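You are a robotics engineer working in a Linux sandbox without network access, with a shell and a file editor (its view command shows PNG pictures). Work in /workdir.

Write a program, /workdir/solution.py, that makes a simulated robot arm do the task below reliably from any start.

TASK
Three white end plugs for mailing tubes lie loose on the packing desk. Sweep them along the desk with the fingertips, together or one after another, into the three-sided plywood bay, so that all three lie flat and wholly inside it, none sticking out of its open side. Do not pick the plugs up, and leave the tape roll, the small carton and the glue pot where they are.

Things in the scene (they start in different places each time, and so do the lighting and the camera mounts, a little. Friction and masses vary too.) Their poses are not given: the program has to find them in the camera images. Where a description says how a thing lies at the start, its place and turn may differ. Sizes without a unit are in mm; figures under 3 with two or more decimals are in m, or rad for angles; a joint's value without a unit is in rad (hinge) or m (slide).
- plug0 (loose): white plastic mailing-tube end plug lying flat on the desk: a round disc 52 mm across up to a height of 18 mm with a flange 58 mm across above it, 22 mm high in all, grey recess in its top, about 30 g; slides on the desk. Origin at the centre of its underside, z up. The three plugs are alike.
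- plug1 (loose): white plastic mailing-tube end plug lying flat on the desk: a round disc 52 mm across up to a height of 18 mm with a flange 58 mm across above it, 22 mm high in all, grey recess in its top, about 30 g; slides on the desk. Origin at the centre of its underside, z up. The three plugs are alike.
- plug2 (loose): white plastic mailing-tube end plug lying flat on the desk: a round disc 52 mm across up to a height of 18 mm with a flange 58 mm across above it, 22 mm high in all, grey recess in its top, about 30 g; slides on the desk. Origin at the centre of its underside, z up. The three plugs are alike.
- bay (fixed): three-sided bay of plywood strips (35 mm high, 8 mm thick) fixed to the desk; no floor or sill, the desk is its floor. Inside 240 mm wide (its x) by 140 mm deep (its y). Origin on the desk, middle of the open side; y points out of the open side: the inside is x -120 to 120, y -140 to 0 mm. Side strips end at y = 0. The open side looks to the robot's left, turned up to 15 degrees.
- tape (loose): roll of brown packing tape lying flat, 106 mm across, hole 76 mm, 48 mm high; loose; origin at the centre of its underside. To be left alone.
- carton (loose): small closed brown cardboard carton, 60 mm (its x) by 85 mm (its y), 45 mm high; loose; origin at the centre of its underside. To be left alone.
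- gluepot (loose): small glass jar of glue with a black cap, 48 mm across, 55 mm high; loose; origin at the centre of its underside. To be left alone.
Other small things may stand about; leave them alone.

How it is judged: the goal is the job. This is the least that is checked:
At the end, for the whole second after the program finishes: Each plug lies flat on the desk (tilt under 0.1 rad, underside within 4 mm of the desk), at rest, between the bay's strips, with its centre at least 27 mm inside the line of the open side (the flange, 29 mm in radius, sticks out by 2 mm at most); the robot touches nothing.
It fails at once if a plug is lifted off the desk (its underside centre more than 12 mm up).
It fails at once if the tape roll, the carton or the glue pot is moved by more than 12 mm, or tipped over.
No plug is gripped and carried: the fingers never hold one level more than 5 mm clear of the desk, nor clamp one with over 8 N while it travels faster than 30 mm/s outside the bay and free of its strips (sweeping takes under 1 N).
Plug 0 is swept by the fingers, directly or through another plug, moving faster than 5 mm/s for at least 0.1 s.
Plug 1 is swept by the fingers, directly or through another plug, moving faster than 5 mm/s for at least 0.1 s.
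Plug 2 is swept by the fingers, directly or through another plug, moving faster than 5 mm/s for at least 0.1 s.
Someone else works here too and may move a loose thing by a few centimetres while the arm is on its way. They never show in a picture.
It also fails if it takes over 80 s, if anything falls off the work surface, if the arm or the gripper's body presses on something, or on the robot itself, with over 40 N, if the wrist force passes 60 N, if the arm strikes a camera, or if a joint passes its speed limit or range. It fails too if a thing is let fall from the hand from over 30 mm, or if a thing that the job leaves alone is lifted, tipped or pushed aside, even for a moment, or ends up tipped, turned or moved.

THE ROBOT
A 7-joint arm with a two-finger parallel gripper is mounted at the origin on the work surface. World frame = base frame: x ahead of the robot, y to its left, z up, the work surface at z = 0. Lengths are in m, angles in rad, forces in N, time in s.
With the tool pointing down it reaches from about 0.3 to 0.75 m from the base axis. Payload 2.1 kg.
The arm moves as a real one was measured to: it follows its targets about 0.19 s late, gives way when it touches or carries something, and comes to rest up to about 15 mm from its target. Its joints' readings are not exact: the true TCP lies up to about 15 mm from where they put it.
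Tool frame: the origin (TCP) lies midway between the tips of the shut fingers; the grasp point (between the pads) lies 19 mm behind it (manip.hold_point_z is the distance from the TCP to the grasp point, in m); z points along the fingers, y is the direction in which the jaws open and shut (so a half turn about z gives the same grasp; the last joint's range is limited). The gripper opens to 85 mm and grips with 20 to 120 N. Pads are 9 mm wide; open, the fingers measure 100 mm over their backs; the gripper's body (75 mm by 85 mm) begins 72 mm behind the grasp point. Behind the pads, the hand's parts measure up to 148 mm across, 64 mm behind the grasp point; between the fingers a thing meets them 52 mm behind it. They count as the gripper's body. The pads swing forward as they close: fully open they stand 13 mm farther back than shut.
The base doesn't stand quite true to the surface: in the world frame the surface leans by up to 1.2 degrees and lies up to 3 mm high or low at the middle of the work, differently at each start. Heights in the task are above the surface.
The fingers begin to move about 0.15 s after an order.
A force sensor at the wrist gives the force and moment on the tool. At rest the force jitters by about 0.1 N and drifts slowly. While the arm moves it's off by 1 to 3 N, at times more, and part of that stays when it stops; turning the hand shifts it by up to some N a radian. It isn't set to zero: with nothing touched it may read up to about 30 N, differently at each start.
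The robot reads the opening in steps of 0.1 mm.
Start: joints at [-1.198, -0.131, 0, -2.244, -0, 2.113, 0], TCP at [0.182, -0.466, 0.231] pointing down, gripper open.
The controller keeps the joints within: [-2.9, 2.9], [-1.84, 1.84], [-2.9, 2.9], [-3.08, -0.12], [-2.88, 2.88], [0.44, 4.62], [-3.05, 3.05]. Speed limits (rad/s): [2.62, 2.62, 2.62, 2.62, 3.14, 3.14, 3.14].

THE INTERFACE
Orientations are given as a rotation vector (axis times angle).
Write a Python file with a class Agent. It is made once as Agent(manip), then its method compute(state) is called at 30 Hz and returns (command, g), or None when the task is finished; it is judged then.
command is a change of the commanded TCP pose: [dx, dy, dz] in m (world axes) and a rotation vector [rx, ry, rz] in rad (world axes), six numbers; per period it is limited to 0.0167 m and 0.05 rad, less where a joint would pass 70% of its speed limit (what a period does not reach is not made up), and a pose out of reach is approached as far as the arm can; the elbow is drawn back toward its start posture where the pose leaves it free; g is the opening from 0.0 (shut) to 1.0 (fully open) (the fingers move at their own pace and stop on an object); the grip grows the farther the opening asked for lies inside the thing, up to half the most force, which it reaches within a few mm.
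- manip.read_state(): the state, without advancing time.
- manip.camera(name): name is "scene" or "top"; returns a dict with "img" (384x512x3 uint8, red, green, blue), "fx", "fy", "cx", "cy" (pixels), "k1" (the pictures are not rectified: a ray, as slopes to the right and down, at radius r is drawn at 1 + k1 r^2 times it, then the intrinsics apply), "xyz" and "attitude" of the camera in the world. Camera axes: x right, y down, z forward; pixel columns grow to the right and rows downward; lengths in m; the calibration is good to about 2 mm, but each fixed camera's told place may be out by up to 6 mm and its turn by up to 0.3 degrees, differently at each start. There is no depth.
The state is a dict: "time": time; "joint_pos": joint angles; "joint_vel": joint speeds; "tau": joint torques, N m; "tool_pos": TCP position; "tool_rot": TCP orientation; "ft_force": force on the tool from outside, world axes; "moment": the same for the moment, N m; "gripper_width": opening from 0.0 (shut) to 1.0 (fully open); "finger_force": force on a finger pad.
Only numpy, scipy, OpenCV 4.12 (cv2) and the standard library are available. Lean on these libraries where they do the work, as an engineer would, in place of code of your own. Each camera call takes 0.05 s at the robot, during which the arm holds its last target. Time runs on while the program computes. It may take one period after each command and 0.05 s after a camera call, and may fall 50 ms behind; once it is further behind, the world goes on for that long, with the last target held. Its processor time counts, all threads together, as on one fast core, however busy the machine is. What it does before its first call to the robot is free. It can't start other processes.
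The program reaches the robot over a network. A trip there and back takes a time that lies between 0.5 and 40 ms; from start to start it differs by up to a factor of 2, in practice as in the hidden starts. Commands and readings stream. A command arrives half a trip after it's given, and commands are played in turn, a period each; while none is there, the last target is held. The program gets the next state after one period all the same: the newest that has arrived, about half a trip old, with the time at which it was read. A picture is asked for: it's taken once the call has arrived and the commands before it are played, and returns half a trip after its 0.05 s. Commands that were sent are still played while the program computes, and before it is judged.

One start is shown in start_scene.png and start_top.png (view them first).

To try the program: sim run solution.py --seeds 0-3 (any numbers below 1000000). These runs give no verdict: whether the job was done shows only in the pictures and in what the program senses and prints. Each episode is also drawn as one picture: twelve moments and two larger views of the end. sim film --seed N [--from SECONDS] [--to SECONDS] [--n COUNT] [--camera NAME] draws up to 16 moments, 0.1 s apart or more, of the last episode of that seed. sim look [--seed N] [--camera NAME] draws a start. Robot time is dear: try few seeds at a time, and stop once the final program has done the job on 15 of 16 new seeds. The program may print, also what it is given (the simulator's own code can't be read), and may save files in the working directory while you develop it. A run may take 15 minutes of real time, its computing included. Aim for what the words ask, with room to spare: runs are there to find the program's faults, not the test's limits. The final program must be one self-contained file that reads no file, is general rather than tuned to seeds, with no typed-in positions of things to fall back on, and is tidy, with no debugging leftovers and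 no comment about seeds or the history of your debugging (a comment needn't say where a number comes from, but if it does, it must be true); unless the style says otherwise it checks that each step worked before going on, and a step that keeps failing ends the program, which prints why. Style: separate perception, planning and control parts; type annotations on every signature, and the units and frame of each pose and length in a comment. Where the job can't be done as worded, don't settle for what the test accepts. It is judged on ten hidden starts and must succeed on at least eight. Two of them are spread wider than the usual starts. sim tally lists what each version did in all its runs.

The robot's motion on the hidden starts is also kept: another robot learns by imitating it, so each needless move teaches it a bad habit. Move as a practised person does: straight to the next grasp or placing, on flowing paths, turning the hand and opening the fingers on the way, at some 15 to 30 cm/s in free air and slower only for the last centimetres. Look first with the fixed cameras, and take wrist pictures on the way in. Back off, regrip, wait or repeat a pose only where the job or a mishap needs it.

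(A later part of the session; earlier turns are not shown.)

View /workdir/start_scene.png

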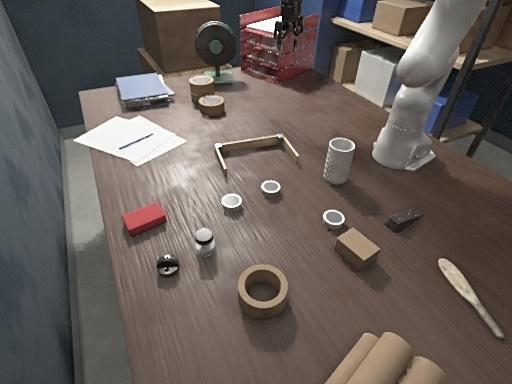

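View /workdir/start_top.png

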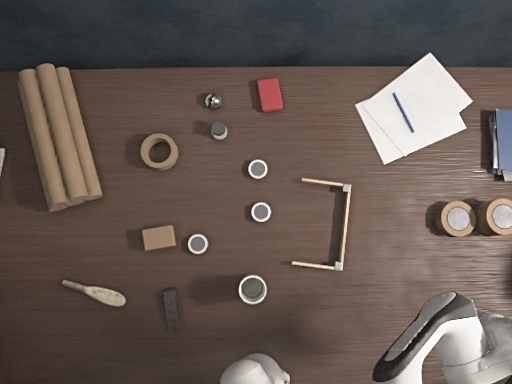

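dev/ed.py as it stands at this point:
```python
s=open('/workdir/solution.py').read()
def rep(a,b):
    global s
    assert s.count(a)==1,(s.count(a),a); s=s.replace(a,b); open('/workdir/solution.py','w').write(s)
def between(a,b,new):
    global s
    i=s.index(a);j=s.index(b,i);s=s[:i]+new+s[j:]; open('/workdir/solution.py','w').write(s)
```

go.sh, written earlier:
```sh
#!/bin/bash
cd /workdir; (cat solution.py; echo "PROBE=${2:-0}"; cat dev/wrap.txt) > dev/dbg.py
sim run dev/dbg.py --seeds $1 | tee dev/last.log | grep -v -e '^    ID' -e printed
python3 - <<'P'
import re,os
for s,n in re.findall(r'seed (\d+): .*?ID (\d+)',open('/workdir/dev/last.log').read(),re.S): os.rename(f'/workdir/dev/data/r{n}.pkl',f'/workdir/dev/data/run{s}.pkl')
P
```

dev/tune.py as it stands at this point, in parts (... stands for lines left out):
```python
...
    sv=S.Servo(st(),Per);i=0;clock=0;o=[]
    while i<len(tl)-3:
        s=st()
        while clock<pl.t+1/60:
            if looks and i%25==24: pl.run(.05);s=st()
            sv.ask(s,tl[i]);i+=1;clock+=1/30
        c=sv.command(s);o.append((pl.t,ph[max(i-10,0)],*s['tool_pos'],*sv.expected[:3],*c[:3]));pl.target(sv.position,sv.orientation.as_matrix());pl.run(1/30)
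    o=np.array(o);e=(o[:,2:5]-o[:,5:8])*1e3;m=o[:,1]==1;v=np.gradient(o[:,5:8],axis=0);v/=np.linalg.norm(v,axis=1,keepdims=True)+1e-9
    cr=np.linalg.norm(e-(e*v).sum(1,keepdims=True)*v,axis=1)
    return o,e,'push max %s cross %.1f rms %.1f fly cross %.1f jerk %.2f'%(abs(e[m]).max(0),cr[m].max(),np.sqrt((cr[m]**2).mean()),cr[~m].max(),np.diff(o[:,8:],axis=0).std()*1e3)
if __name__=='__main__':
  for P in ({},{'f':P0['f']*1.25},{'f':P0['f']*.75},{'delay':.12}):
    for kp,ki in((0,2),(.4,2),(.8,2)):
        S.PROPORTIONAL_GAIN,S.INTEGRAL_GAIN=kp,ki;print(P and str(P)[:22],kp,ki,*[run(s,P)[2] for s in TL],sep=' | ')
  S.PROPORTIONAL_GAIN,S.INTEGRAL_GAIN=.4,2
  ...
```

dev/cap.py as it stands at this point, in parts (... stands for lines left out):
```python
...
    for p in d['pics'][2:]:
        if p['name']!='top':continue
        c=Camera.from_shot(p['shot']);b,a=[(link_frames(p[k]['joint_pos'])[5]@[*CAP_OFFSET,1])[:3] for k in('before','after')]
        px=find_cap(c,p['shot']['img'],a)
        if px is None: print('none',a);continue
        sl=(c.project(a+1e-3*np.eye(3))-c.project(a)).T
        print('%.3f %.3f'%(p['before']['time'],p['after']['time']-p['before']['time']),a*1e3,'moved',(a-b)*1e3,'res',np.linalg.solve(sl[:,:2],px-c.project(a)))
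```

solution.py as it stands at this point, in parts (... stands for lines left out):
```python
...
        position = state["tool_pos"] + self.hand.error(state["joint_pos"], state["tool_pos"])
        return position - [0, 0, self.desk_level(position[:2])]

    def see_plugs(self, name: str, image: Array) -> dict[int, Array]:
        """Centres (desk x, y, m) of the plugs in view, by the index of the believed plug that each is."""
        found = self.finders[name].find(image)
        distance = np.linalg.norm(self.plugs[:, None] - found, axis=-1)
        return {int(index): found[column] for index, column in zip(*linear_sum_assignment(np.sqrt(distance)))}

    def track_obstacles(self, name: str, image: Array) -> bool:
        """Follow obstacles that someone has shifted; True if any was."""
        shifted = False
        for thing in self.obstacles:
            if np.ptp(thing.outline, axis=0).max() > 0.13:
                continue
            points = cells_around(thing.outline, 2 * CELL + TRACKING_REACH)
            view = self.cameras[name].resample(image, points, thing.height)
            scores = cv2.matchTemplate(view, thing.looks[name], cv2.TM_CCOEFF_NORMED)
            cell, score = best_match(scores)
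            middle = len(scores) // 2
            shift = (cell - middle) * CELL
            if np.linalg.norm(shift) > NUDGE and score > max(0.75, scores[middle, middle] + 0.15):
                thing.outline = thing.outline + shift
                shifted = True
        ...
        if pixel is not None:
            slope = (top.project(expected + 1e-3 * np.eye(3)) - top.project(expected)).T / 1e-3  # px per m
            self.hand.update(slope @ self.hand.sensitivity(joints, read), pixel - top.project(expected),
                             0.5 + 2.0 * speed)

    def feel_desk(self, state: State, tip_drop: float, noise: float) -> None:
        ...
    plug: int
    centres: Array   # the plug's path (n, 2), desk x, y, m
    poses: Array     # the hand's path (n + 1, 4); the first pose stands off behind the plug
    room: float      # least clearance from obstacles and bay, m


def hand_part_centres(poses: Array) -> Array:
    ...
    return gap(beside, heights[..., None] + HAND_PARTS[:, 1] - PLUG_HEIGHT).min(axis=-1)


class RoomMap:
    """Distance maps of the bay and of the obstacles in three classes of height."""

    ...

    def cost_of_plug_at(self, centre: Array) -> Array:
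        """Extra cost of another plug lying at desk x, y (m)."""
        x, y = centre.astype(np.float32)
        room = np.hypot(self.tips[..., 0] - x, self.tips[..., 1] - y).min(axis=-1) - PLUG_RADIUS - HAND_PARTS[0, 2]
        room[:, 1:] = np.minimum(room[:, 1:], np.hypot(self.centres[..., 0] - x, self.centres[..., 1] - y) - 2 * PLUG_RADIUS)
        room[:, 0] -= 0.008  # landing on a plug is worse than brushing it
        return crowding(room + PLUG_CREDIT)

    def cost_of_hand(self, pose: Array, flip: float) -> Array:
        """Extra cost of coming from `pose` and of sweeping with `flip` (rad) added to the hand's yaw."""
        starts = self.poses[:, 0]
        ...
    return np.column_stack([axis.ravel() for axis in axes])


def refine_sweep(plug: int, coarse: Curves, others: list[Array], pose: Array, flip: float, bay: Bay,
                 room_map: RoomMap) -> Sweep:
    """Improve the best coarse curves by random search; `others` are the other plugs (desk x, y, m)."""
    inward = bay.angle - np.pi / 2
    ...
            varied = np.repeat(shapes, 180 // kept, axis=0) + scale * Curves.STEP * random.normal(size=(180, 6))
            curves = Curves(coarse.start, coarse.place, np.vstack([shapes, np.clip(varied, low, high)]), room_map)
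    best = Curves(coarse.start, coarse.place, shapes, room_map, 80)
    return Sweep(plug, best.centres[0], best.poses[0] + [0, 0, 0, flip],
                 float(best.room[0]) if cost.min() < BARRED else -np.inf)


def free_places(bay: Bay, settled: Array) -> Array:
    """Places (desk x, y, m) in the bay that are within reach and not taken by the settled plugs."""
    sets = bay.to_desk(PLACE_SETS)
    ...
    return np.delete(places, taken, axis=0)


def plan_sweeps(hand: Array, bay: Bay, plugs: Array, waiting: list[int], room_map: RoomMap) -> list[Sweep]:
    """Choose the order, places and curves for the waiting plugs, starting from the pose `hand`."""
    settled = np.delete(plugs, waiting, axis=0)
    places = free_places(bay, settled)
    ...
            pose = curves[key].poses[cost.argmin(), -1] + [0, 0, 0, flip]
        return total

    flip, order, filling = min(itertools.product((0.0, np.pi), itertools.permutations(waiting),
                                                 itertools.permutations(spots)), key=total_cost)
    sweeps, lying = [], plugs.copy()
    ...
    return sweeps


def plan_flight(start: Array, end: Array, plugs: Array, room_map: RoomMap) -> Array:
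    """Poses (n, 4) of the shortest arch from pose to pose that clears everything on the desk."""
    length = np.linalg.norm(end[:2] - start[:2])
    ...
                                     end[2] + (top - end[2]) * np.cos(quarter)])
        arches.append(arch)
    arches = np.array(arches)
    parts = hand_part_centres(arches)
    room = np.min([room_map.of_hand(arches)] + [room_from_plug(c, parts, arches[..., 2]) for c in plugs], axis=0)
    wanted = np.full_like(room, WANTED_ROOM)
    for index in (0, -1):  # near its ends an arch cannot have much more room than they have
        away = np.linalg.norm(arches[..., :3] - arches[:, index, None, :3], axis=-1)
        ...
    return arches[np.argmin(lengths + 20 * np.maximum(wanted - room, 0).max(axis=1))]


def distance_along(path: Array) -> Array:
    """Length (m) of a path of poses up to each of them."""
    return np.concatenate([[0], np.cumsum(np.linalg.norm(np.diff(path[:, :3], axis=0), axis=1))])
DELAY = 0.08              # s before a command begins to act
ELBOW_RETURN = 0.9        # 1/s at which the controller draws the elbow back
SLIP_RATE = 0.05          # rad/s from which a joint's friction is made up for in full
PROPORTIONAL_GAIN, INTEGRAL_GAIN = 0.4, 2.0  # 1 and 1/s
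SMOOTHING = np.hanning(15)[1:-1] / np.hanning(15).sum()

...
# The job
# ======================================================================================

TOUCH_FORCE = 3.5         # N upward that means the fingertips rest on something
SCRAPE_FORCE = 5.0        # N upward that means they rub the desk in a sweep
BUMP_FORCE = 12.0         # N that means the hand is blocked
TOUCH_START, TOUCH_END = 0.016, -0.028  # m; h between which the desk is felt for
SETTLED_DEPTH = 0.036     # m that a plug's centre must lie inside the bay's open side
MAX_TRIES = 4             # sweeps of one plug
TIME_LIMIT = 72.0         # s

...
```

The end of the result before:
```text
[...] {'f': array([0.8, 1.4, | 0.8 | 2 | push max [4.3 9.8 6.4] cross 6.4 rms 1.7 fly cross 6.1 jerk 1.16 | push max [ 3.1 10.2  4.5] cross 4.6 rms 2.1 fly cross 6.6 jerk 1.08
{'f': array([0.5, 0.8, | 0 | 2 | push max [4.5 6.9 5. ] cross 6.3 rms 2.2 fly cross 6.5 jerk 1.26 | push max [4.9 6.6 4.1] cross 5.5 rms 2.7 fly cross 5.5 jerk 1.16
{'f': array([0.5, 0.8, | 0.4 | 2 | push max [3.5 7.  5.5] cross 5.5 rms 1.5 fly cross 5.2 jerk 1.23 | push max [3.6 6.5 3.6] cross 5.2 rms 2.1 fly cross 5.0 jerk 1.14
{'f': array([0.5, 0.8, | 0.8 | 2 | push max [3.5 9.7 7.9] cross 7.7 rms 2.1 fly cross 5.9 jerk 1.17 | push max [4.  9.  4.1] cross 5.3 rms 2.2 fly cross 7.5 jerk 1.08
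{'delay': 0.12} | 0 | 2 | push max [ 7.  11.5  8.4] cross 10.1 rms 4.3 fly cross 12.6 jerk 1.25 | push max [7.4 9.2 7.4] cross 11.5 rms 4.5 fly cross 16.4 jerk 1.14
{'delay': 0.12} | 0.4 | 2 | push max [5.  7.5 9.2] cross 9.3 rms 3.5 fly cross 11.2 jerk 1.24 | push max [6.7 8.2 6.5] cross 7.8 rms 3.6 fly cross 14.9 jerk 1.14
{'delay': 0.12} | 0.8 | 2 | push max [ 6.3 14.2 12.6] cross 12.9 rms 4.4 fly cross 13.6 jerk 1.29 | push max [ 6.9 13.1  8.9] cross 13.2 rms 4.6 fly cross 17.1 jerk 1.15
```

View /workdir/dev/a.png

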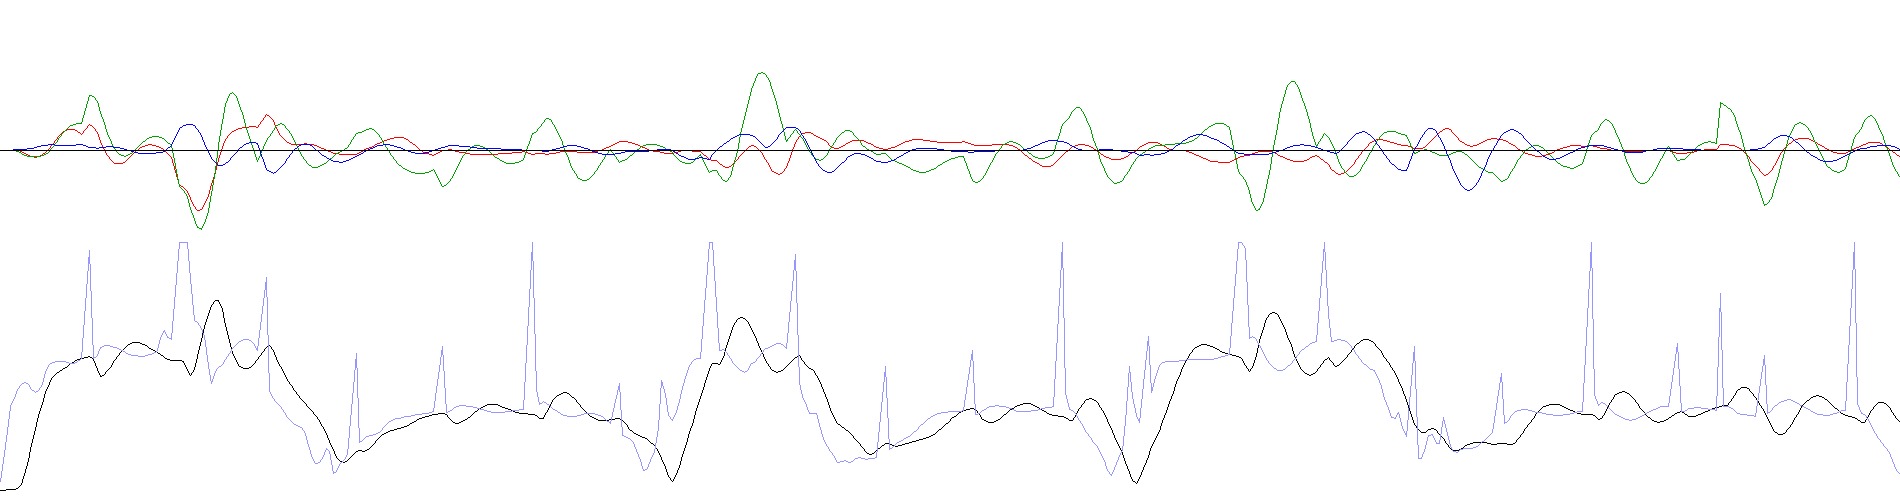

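```bash
cd /workdir/dev; python3 - <<'E'
s=open('tune.py').read()
a=s.index('        while clock<');b=s.index('        c=sv.command')
s=s[:a]+'''        clock+=1
        if clock%25==24: pl.run(.05);s=st()
        for _ in range(1+(clock%25==MODE)): sv.ask(s,tl[i]);i+=1
'''+s[b:]
s=s.replace("for kp,ki in((0,2),(.4,2),(.8,2)):","for MODE,kp,ki in((24,0,1.5),(24,.25,1.5),(24,.25,.8),(23,.25,1.5),(99,.25,1.5)):").replace("[:22],kp","[:22],MODE,kp").replace("=.4,2","=.25,1.5;MODE=24").replace("{'f':P0['f']*1.25},","").replace("'delay':.12","'delay':.1")
open('tune.py','w').write(s)
E
OMP_NUM_THREADS=1 python3 tune.py
```

View /workdir/dev/a.png

```text
{} | 24 | 0 | 1.5 | push max [2.4 6.1 3.3] cross 3.8 rms 1.4 fly cross 5.3 jerk 0.97 | push max [3.9 4.6 3.4] cross 3.9 rms 1.7 fly cross 5.1 jerk 0.95
{} | 24 | 0.25 | 1.5 | push max [1.9 5.1 3. ] cross 3.4 rms 1.0 fly cross 4.8 jerk 0.91 | push max [3.7 4.8 3.1] cross 3.6 rms 1.5 fly cross 5.0 jerk 0.92
{} | 24 | 0.25 | 0.8 | push max [1.8 5.5 3. ] cross 3.4 rms 1.0 fly cross 5.0 jerk 0.91 | push max [3.9 4.9 3.1] cross 3.4 rms 1.3 fly cross 4.9 jerk 0.92
{} | 23 | 0.25 | 1.5 | push max [2.  5.7 3.1] cross 3.3 rms 1.0 fly cross 4.6 jerk 1.24 | push max [4.5 5.3 3.2] cross 3.5 rms 1.6 fly cross 5.0 jerk 1.15
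{} | 99 | 0.25 | 1.5 | push max [ 4.6 11.1  2.2] cross 6.6 rms 1.2 fly cross 6.9 jerk 0.50 | push max [7.6 8.2 3.6] cross 5.1 rms 1.9 fly cross 6.1 jerk 0.55
{'f': array([0.5, 0.8, | 24 | 0 | 1.5 | push max [4.9 6.2 5.2] cross 6.2 rms 2.3 fly cross 6.0 jerk 0.97 | push max [4.6 6.3 3.7] cross 5.2 rms 2.3 fly cross 5.5 jerk 0.95
{'f': array([0.5, 0.8, | 24 | 0.25 | 1.5 | push max [3.9 5.4 3.5] cross 4.3 rms 1.5 fly cross 5.2 jerk 0.91 | push max [4.3 5.3 3.6] cross 4.7 rms 1.9 fly cross 5.2 jerk 0.93
{'f': array([0.5, 0.8, | 24 | 0.25 | 0.8 | push max [3.  5.9 3.8] cross 4.1 rms 1.4 fly cross 5.9 jerk 0.91 | push max [4.5 5.  3.5] cross 3.9 rms 1.7 fly cross 5.4 jerk 0.92
{'f': array([0.5, 0.8, | 23 | 0.25 | 1.5 | push max [3.7 5.9 3.4] cross 4.3 rms 1.4 fly cross 5.2 jerk 1.24 | push max [4.9 5.9 3.6] cross 4.7 rms 1.9 fly cross 4.9 jerk 1.16
{'f': array([0.5, 0.8, | 99 | 0.25 | 1.5 | push max [ 5.8 10.9  3.2] cross 7.5 rms 1.5 fly cross 8.3 jerk 0.50 | push max [7.8 7.7 4.3] cross 5.3 rms 2.3 fly cross 6.6 jerk 0.55
{'delay': 0.1} | 24 | 0 | 1.5 | push max [3.9 4.8 5.5] cross 6.4 rms 2.5 fly cross 7.1 jerk 0.96 | push max [3.4 4.6 4.8] cross 5.4 rms 2.3 fly cross 5.7 jerk 0.93
{'delay': 0.1} | 24 | 0.25 | 1.5 | push max [3.7 4.1 4.6] cross 4.9 rms 1.9 fly cross 6.2 jerk 0.90 | push max [2.8 3.9 4.7] cross 5.1 rms 2.0 fly cross 5.9 jerk 0.92
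{'delay': 0.1} | 24 | 0.25 | 0.8 | push max [2.5 3.9 4.1] cross 4.4 rms 1.6 fly cross 5.4 jerk 0.91 | push max [2.4 4.  4.2] cross 4.6 rms 1.8 fly cross 5.5 jerk 0.91
{'delay': 0.1} | 23 | 0.25 | 1.5 | push max [3.7 6.4 4.7] cross 4.8 rms 1.7 fly cross 7.8 jerk 1.23 | push max [4.7 6.7 4.7] cross 5.0 rms 2.0 fly cross 5.4 jerk 1.15
{'delay': 0.1} | 99 | 0.25 | 1.5 | push max [5.1 9.6 3.5] cross 5.4 rms 1.6 fly cross 5.4 jerk 0.52 | push max [6.6 7.  3.8] cross 4.0 rms 1.7 fly cross 6.8 jerk 0.58
```

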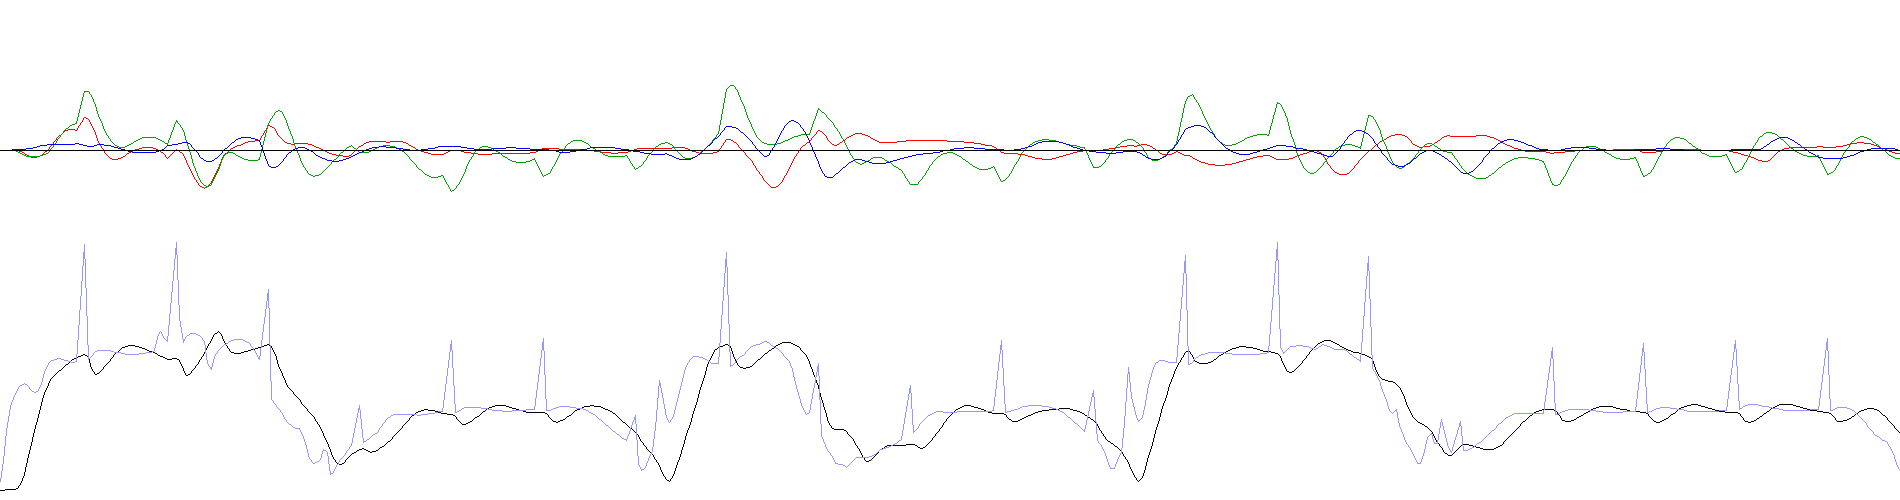

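```bash
cd /workdir/dev; python3 - <<'E'
from ed import *
rep("= 0.4, 2.0  #","= 0.25, 1.0  #")
# perception
rep('''            if np.ptp(thing.outline, axis=0).max() > 0.13:
                continue
''','''            if (thing.outline < MAP_LOW + 0.03).any() or (thing.outline > MAP_HIGH - 0.03).any():
                continue  # only partly on the map, and far from the work
''')
rep('''            if np.linalg.norm(shift) > NUDGE and score > max(0.75, scores[middle, middle] + 0.15):''',
'''            if NUDGE < np.linalg.norm(shift) < 0.9 * TRACKING_REACH and score > max(0.8, scores[middle, middle] + 0.15):''')
rep("0.5 + 2.0 * speed)","0.7 + 2.0 * speed)")
# planning
rep('''    room: float      # least clearance from obstacles and bay, m
''','''
    def room(self, plugs: Array, room_map: RoomMap) -> Array:
        """Clearance (m) at each pose, with the plugs at desk x, y (m)."""
        poses, centres = self.poses[None], self.centres[None]
        tips = hand_part_centres(poses)[:, :, :2]
        return np.min([room_map.of_sweep(poses, centres)] + [sweep_room_from_plug(other, tips, centres)
                                                            for other in np.delete(plugs, self.plug, axis=0)], axis=0)[0]
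''')
rep('''class RoomMap:''','''def sweep_room_from_plug(other: Array, tips: Array, centres: Array) -> Array:
    """Credited clearance (m) between another plug and sweeps' fingertips (m, n + 1, 2, 2) and plugs (m, n, 2)."""
    x, y = other.astype(np.float32)
    room = np.hypot(tips[..., 0] - x, tips[..., 1] - y).min(axis=-1) - PLUG_RADIUS - HAND_PARTS[0, 2]
    room[:, 1:] = np.minimum(room[:, 1:], np.hypot(centres[..., 0] - x, centres[..., 1] - y) - 2 * PLUG_RADIUS)
    room[:, 0] -= PLUG_CREDIT / 2  # landing on a plug is worse than brushing it
    return room + PLUG_CREDIT


class RoomMap:''')
between('''        x, y = centre.astype''','''    def cost_of_hand''','''        return crowding(sweep_room_from_plug(centre, self.tips, self.centres))

''')
rep("                 room_map: RoomMap) -> Sweep:","                 room_map: RoomMap) -> Sweep | None:")
between("    return Sweep(plug, best","def free_places",'''    if best.room[0] < LEAST_ROOM or cost.min() >= BARRED:
        return None
    return Sweep(plug, best.centres[0], best.poses[0] + [0, 0, 0, flip])


''')
rep('''def plan_sweeps(hand: Array, bay: Bay, plugs: Array, waiting: list[int], room_map: RoomMap) -> list[Sweep]:
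    """Choose the order, places and curves for the waiting plugs, starting from the pose `hand`."""''','''def plan_sweep(hand: Array, bay: Bay, plugs: Array, waiting: list[int], room_map: RoomMap) -> Sweep:
    """The first sweep of the best order and places for the waiting plugs, starting from the pose `hand`."""''')
between("    flip, order, filling = min(","def plan_flight",'''    choices = sorted(itertools.product((0.0, np.pi), itertools.permutations(waiting), itertools.permutations(spots)),
                     key=total_cost)
    for flip, plug, spot in dict.fromkeys((flip, order[0], filling[0]) for flip, order, filling in choices):
        sweep = refine_sweep(plug, curves[plug, spot], np.delete(plugs, plug, axis=0), hand, flip, bay, room_map)
        if sweep is not None:
            return sweep
    raise Failure("a plug cannot be swept to the bay without touching something")


def flight_room(paths: Array, plugs: Array, room_map: RoomMap) -> Array:
    """Clearance (m) of the hand from everything on the desk along paths of poses (m, n, 4)."""
    parts = hand_part_centres(paths)
    return np.min([room_map.of_hand(paths)] + [room_from_plug(plug, parts, paths[..., 2]) for plug in plugs], axis=0)


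''')
rep("others: list[Array]","others: Array")
rep('''    parts = hand_part_centres(arches)
    room = np.min([room_map.of_hand(arches)] + [room_from_plug(c, parts, arches[..., 2]) for c in plugs], axis=0)
''','''    room = flight_room(arches, plugs, room_map)
''')
rep("def distance_along",'''def is_as_clear(room: Array, planned: Array) -> bool:
    """Whether a path's clearances (m) are still ample, or no worse than when it was planned."""
    return bool((room > np.minimum(planned, 0.6 * WANTED_ROOM) - 0.003).all())


def distance_along''')
import ed
i=ed.s.index('TOUCH_FORCE = ')
open('../solution.py','w').write(ed.s[:i]+'''TOUCH_FORCE = 3.0         # N upward that means the fingertips have met the desk
PRESS_FORCE = 6.0         # N upward that means they press on something in a sweep
BUMP_FORCE = 12.0         # N that means the hand is blocked
TOUCH_START, TOUCH_END = 0.016, -0.028  # m; h between which the desk is felt for
PLUG_TOP = TIP_DROP + 0.75 * PLUG_HEIGHT  # m; h above which a contact is taken to be with a plug
LOST_DISTANCE = 0.02      # m between a plug and the fingers' notch at which it has slipped out
SETTLED_DEPTH = 0.036     # m that a plug's centre must lie inside the bay's open side
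PARK_HEIGHT, WRIST_HEIGHT = 0.09, 0.35  # m; h of the TCP for the last look, and the wrist's top above it
# Pictures on the way in, by the periods left until the hand is down; the arm hides the plug from above at last.
APPROACH_LOOKS = {60: "top", 36: "top", 18: "top", 9: "scene", 1: "top"}
SWEEP_LOOK_EVERY = 28     # periods
MAX_TRIES = 4             # for one plug
TIME_LIMIT = 72.0         # s

Steps = Generator[Array, None, bool]  # yields a pose each period; returns whether the step worked


class Agent:
    """Surveys the desk, sweeps the plugs in one after another, and checks the result."""

    def __init__(self, manip: Any) -> None:
        self.manip = manip
        self.gauge = ForceGauge()
        self.steps = self.job()
        self.state: State = {}
        self.swept: set[int] = set()
        self.tries = [0] * PLUG_COUNT
        self.knows_height = False
        self.perception: Perception
        self.room_map: RoomMap
        self.servo: Servo

    def compute(self, state: State) -> tuple[Array, float] | None:
        self.state = state
        self.gauge.add(state)
        try:
            if state["time"] > TIME_LIMIT:
                raise Failure("time ran out")
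            self.advance()
            if self.state is not state:  # a picture held the arm up: make up a period to keep it flowing
                self.advance()
        except StopIteration:
            print("Done: all three plugs were seen inside the bay.")
            return None
        except Failure as failure:
            print(f"Stopped: {failure}.")
            return None
        return self.servo.command(self.state), OPENING

    def advance(self) -> None:
        pose = next(self.steps)
        self.servo.ask(self.state, pose)

    def job(self) -> Iterator[Array]:
        perception = self.perception = Perception({name: self.manip.camera(name) for name in ("top", "scene")})
        self.room_map = RoomMap(perception.bay, perception.obstacles)
        self.servo = Servo(self.state, perception)
        while True:
            while self.waiting():
                sweep = plan_sweep(self.servo.pose, perception.bay, perception.plugs, self.waiting(), self.room_map)
                if (yield from self.approach(sweep)):
                    yield from self.push(sweep)
            if (yield from self.withdraw_and_check()):
                return

    def waiting(self) -> list[int]:
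        """The plugs that have yet to be swept well inside the bay."""
        x, y = self.perception.bay.to_bay(self.perception.plugs).T
        inside = (np.abs(x) < BAY_HALF_WIDTH) & (-BAY_DEPTH < y) & (y < -SETTLED_DEPTH)
        return [plug for plug in range(PLUG_COUNT) if not (inside[plug] and plug in self.swept)]

    def count_try(self, plug: int) -> None:
        self.tries[plug] += 1
        if self.tries[plug] > MAX_TRIES:
            raise Failure(f"a plug is still not in the bay after {MAX_TRIES} tries")

    def look(self, name: str) -> set[int]:
        """Bring the picture of the desk up to date with one camera; returns the plugs it saw."""
        before = self.state
        image = self.manip.camera(name)["img"]
        self.state = self.manip.read_state()
        if name == "top":
            elapsed = max(self.state["time"] - before["time"], CAMERA_TIME)
            speed = np.linalg.norm(self.state["tool_pos"] - before["tool_pos"]) / elapsed
            joints = self.state["joint_pos"] + (before["joint_pos"] - self.state["joint_pos"]) * CAMERA_TIME / elapsed
            self.perception.see_wrist(image, joints, speed)
        if self.perception.track_obstacles(name, image):
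            self.room_map = RoomMap(self.perception.bay, self.perception.obstacles)
        waiting = set(self.waiting())
        seen = self.perception.track_plugs(name, image)
        if set(self.waiting()) - waiting:
            self.knows_height = False  # a plug was left behind: the fingers may have passed over it
        return seen

    def approach(self, sweep: Sweep) -> Steps:
        """Fly to just behind the plug, looking on the way that all still lies as planned."""
        plugs = self.perception.plugs
        end = sweep.poses[0].copy()
        if not self.knows_height:
            end[2] = TOUCH_START
        flight = time_flight(plan_flight(self.servo.pose, end, plugs, self.room_map))

        def room_ahead(tick: int) -> Array:
            return np.append(flight_room(flight[None, tick:], plugs, self.room_map), sweep.room(plugs, self.room_map))

        planned = room_ahead(0)
        for tick, pose in enumerate(flight):
            if len(flight) - tick in APPROACH_LOOKS:
                self.look(APPROACH_LOOKS[len(flight) - tick])
                if (np.linalg.norm(plugs[sweep.plug] - sweep.centres[0]) > NUDGE
                        or not is_as_clear(room_ahead(tick), planned[tick:])):
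                    return False
            self.gauge.tare()
            if np.linalg.norm(self.gauge.force) > BUMP_FORCE:
                yield from self.recoil(sweep.plug)
                return False
            yield pose
        return self.knows_height or (yield from self.touch_desk(sweep))

    def touch_desk(self, sweep: Sweep) -> Steps:
        """Set the fingertips lightly on the desk, to learn how high the hand really is."""
        start = self.servo.pose
        for pose in timed(np.array([start, [*start[:2], TOUCH_END, start[3]]]), TOUCH_SPEED):
            self.gauge.tare()
            if self.gauge.force[2] > TOUCH_FORCE:
                break
            yield pose
        else:
            raise Failure("the fingertips did not find the desk")
        if self.perception.hand_position(self.state)[2] > PLUG_TOP:
            yield from self.recoil(sweep.plug)
            return False
        self.perception.hand.doubt_height()
        self.perception.feel_desk(self.state, TIP_DROP, 0.0005)
        self.servo.halt(self.state)
        self.knows_height = True
        yield from timed(np.array([self.servo.pose, sweep.poses[0]]), NEAR_SPEED)
        return True

    def push(self, sweep: Sweep) -> Steps:
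        """Steer the plug along its curve and let go of it; stops early if something is amiss."""
        plugs = self.perception.plugs
        side = np.sign(unit(sweep.poses[0, 3]) @ (sweep.centres[0] - sweep.poses[0, :2]))  # of the hand that pushes
        planned = sweep.room(plugs, self.room_map)
        poses = time_sweep(sweep)
        seated = False
        for tick, pose in enumerate(poses):
            hand, force = self.perception.hand_position(self.state), self.gauge.force
            notch = hand[:2] + side * NOTCH_DEPTH * unit(self.servo.expected[3])
            seated |= tick > len(SMOOTHING) and np.linalg.norm(notch - sweep.centres[0]) < NUDGE or tick > SWEEP_LOOK_EVERY
            if seated:
                plugs[sweep.plug] = notch
                self.swept.add(sweep.plug)
            if np.linalg.norm(force[:2]) > BUMP_FORCE or force[2] > (PRESS_FORCE if hand[2] > PLUG_TOP else 2 * BUMP_FORCE):
                yield from self.recoil(sweep.plug)
                return False
            if force[2] > PRESS_FORCE and tick > len(SMOOTHING) and tick % 6 == 0:
                self.perception.feel_desk(self.state, TIP_DROP, 0.003)
            if seated and tick % SWEEP_LOOK_EVERY == 0 and len(poses) - tick > 12:
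                self.look("scene" if tick % (2 * SWEEP_LOOK_EVERY) else "top")
                reached = np.linalg.norm(sweep.poses[:, :2] - hand[:2], axis=1).argmin()
                if (np.linalg.norm(plugs[sweep.plug] - notch) > LOST_DISTANCE
                        or not is_as_clear(sweep.room(plugs, self.room_map)[reached:], planned[reached:])):
                    self.knows_height = False
                    yield from self.recoil(sweep.plug)
                    return False
            yield pose
        self.count_try(sweep.plug)
        self.swept.add(sweep.plug)
        plugs[sweep.plug] = sweep.centres[-1]
        last = poses[-1]
        yield from [last] * 2
        yield from timed(np.array([last, last + [*(-0.012 * side * unit(last[3])), 0.008, 0]]), NEAR_SPEED)
        return True

    def recoil(self, plug: int) -> Iterator[Array]:
        """After a mishap: stop, lift the hand clear, and look again."""
        self.servo.halt(self.state)
        here = self.servo.pose
        yield from timed(np.array([here, here + [0, 0, 0.07, 0]]), SWEEP_SPEED)
        yield from self.settle()
        self.count_try(plug)
        for name in ("scene", "top"):
            self.look(name)

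    def settle(self) -> Iterator[Array]:
        """Let the arm catch up with the last pose asked for."""
        yield from [self.servo.pose] * len(SMOOTHING)

    def withdraw_and_check(self) -> Steps:
        """Draw the hand up and out of the top camera's way; True if all plugs are seen in the bay."""
        perception = self.perception
        for distance in (0.07, 0.2):  # m out from the open side at which the top camera sees the wrist
            xy = raised(perception.cameras["top"], perception.bay.to_desk(np.array([0, distance])),
                        PARK_HEIGHT + WRIST_HEIGHT)
            end = np.array([*xy, PARK_HEIGHT, self.servo.pose[3]])
            yield from time_flight(plan_flight(self.servo.pose, end, perception.plugs, self.room_map))
            yield from self.settle()
            seen = self.look("top")
            if len(seen) < PLUG_COUNT:
                seen |= self.look("scene")
            if self.waiting() or len(seen) == PLUG_COUNT:
                return not self.waiting()
        raise Failure("not all plugs can be seen, so the result is unchecked")
''')
ed.s=open('../solution.py').read()
between('    def see_plugs','    def track_obstacles','''    def track_plugs(self, name: str, image: Array) -> set[int]:
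        """Move each believed plug to the nearest one in view; returns which were seen."""
        found = self.finders[name].find(image)
        seen, matches = linear_sum_assignment(np.sqrt(np.linalg.norm(self.plugs[:, None] - found, axis=-1)))
        self.plugs[seen] = found[matches]
        return set(seen.tolist())

''')
rep("MAX_TRIES = 4 ","CAMERA_TIME = 0.05        # s from the taking of a picture to the state read after it\nMAX_TRIES = 4 ")
w=open('wrap.txt').read()
w=w.replace("{k:v-P[k] for k,v in r[0].items()}","{k:s.perception.plugs[k]-P[k] for k in r}").replace("w.plug,w.room)","w.plug,float(w.room(s.perception.plugs,s.room_map).min()))").replace("goal=v.goal.copy()","goal=v.goals[-2].copy()").replace("dict(st,ph","dict(s.state,ph").replace("hand_position(st)","hand_position(s.state)")
open('wrap.txt','w').write(w)
E
./go.sh 2-5 1; python3 rep.py 2 3 4 5; sed -i "s/find_cap(c,p\['shot'\]\['img'\],a)/find_cap(c,p['shot']['img'],b)/; s/px-c.project(a)/px-c.project(b)/" cap.py; python3 cap.py 2 4
```

View /workdir/dev/a.png

```text
seed 2: ran (22.45 s, 0.42 s of it while the program computed)
  peaks (forces smoothed over 0.04 s; joint_speed as a share of its limit): {'wrist_N': 17.43, 'joint_speed': 0.33}; upsets: ['plug0 was moved 19 mm at 3.2 s']
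    Done: all three plugs were seen inside the bay.
seed 3: ran (26.92 s, 0.45 s of it while the program computed)
  peaks (forces smoothed over 0.04 s; joint_speed as a share of its limit): {'wrist_N': 14.44, 'joint_speed': 0.31}; upsets: ['plug0 was moved 25 mm at 3.0 s']
    Done: all three plugs were seen inside the bay.
seed 4: ran (25.92 s, 0.45 s of it while the program computed)
  peaks (forces smoothed over 0.04 s; joint_speed as a share of its limit): {'wrist_N': 16.99, 'joint_speed': 0.29}
    Done: all three plugs were seen inside the bay.
seed 5: ran (27.92 s, 0.41 s of it while the program computed)
  peaks (forces smoothed over 0.04 s; joint_speed as a share of its limit): {'wrist_N': 14.0, 'joint_speed': 0.33}
    Done: all three plugs were seen inside the bay.
seed 2 drawn, picture: /workdir/pics/film_25_2.png
seed 3 drawn, picture: /workdir/pics/film_25_3.png
seed 4 drawn, picture: /workdir/pics/film_25_4.png
seed 5 drawn, picture: /workdir/pics/film_25_5.png
4 run
== seed 2 T 21.1 final [[-8.0, -66.0], [-74.0, -67.0], [57.0, -67.0]] tilt [-0.1  1.1] off [ 5.4  4.1 -0.6] pics 22
  3.48 top fly {2: [17.4, -8.6]} 
  7.92 probe 0.0037
  9.26 top fly {0: [-5.6, 10.5]} 
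  13.90 probe 0.0031
  15.04 top fly {0: [0.0, -0.0], 1: [-5.9, 9.8], 2: [0.2, -0.0]} 
  19.45 probe 0.006
  21.10 top out {0: [-0.3, 0.0], 1: [-0.1, -0.2], 2: [-7.0, 9.3]} 
   push: h 6.8..10.5 exy max 5.5 Fz 1.8 Fxy 3.2 | fly F 4.0 e [5.  9.1 3.1] cpu>40ms [356.  60.  49.]
== seed 3 T 25.6 final [[60.0, -63.0], [-4.0, -64.0], [-73.0, -61.0]] tilt [0.2 0.2] off [ 6.3 -0.2 -0.1] pics 25
  3.12 scene fly {1: [0.5, 0.1], 2: [-13.1, 21.3]} 
  8.72 probe 0.0024
  10.02 top fly {1: [-4.7, 11.2], 2: [-0.2, -0.3]} 
  14.59 probe 0.006
  16.43 top fly {0: [-6.2, 11.7], 1: [0.0, 0.1], 2: [-0.2, 0.0]} 
  23.82 probe 0.0018
  25.55 top out {0: [-0.0, -0.0], 1: [0.0, 0.0], 2: [-7.2, 13.3]} 
   push: h 6.5..10.9 exy max 4.7 Fz 3.2 Fxy 2.9 | fly F 4.6 e [ 5.7 11.7  3.4] cpu>40ms [362.  61.  45.]
== seed 4 T 24.5 final [[-9.0, -66.0], [57.0, -65.0], [-74.0, -67.0]] tilt [-0.5 -0.2] off [ 0.   2.4 -5.7] pics 24
  7.67 probe 0.0017
  9.30 top fly {1: [-6.8, 11.6], 2: [0.1, -0.0]} 
  14.47 probe 0.0014
  16.07 top fly {0: [-6.5, 10.5], 1: [0.1, 0.0], 2: [0.0, 0.1]} 
  22.96 probe 0.001
  24.54 top out {0: [0.8, 0.1], 1: [0.3, -0.5], 2: [-6.3, 9.6]} 
   push: h 6.4..10.7 exy max 4.5 Fz 1.9 Fxy 2.6 | fly F 5.0 e [6.9 9.2 3.8] cpu>40ms [359.  60.  46.]
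== seed 5 T 26.6 final [[-8.0, -66.0], [-73.0, -66.0], [58.0, -67.0]] tilt [-0.2  0.7] off [ 2.7  1.9 -1.9] pics 23
  6.81 probe -0.0003
  7.88 top fly {0: [-7.0, 9.6], 2: [0.2, 0.2]} 
  12.23 probe -0.0009
  12.47 approach 2 0.0168
  13.70 top fly {0: [-0.9, 0.1], 1: [-5.7, 9.6]} 
  15.43 scene push {2: [-3.4, -10.6]} 
  15.47 push done False
  19.18 probe 0.0041
  24.92 probe 0.0008
  26.57 top out {0: [-0.0, -0.0], 1: [0.0, -0.2], 2: [-7.0, 9.3]} 
   push: h 6.7..92.3 exy max 3.9 Fz 1.7 Fxy 3.0 | fly F 4.6 e [ 7.1 10.3  4.3] cpu>40ms [348.  60.  51.  51.  47.]
seed 2
1.383 0.050 [ 245.6 -324.8  579.5] moved [ 5.4 12.8 -1. ] res [ 4.7 -5.5]
2.200 0.050 [ 329.3 -121.9  549.1] moved [ 4.5 12.3 -2.7] res [ 4.4 -1.4]
2.817 0.058 [396.8  17.3 494.4] moved [ 6.9 13.4 -5.9] res [4.9 1.1]
3.425 0.050 [439.6 112.2 408.6] moved [ 1.6  3.7 -7.5] res [5.6 3.8]
6.067 0.050 [534.1 -62.3 360.7] moved [ 3.6 -7.1 -0.1] res [7.4 3.2]
8.583 0.050 [562.3 -91.9 386.9] moved [-1.8 12.1  3.7] res [8.8 1.2]
9.200 0.058 [533.4  72.  407.3] moved [-2.9 16.   1.3] res [7.7 2.9]
9.808 0.050 [513.3 193.4 401.3] moved [-0.   4.4 -5.5] res [6.9 5.3]
11.750 0.050 [536.2  -4.6 361.8] moved [-0.2 -7.8 -0.1] res [7.6 3.9]
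14.367 0.050 [ 518.1 -114.8  370.1] moved [1.2 3.5 4.6] res [7.5 1.7]
14.983 0.058 [567.9  24.3 407. ] moved [ 5.8 15.3  1. ] res [7.9 2.6]
15.592 0.050 [612.2 144.1 398.2] moved [ 1.3  4.3 -5.1] res [8.6 4.8]
17.533 0.050 [636.  -54.8 359.6] moved [ 1.1 -7.8 -0.3] res [9.5 3.2]
21.050 0.050 [516.8 -16.9 442.8] moved [-0.3  0.2  0.2] res [7.5 2.9]
seed 4
1.133 0.058 [ 232.5 -384.7  579.5] moved [ 7.6 13.4 -0.5] res [-4.5 -2.3]
1.958 0.050 [ 341.2 -193.9  547.8] moved [ 6.  11.6 -2.7] res [-4.5 -0.1]
2.575 0.050 [422.8 -63.7 491.9] moved [ 7.7 11.  -4.7] res [-4.1  1.2]
3.175 0.050 [479.   25.8 403.8] moved [ 2.1  3.3 -7.7] res [-4.   2.1]
5.683 0.050 [ 544.4 -158.9  367.4] moved [ 2.1 -7.5  0. ] res [-3.7  1.2]
8.633 0.050 [ 560.  -124.8  402.8] moved [-1.1 14.1  1.2] res [-3.3  1.2]
9.250 0.050 [547.5  39.7 412.3] moved [-1.1 14.3  0.5] res [-3.2  2.1]
9.850 0.058 [540.2 165.8 399.9] moved [ 0.1  5.2 -6.7] res [-3.3  2.9]
11.792 0.050 [529.  -33.4 367.1] moved [-0.7 -7.8  0. ] res [-3.9  1.6]
15.208 0.050 [ 517.  -178.1  392.9] moved [ 1.2 13.   2.3] res [-3.9  0.8]
16.025 0.050 [535.4  41.7 410.2] moved [ 1.8 13.3  1.6] res [-3.5  2. ]
16.642 0.058 [556.4 209.9 412.4] moved [ 1.6 16.5  0.5] res [-2.9  2.8]
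17.250 0.050 [568.8 332.8 399.5] moved [ 0.4  4.6 -5.5] res [-2.3  4. ]
19.183 0.050 [526.7 137.1 365.8] moved [-1.7 -7.7  0.1] res [-3.8  2.4]
24.492 0.050 [477.5 -84.8 449.6] moved [0.  0.2 0. ] res [-3.7  1.4]
```

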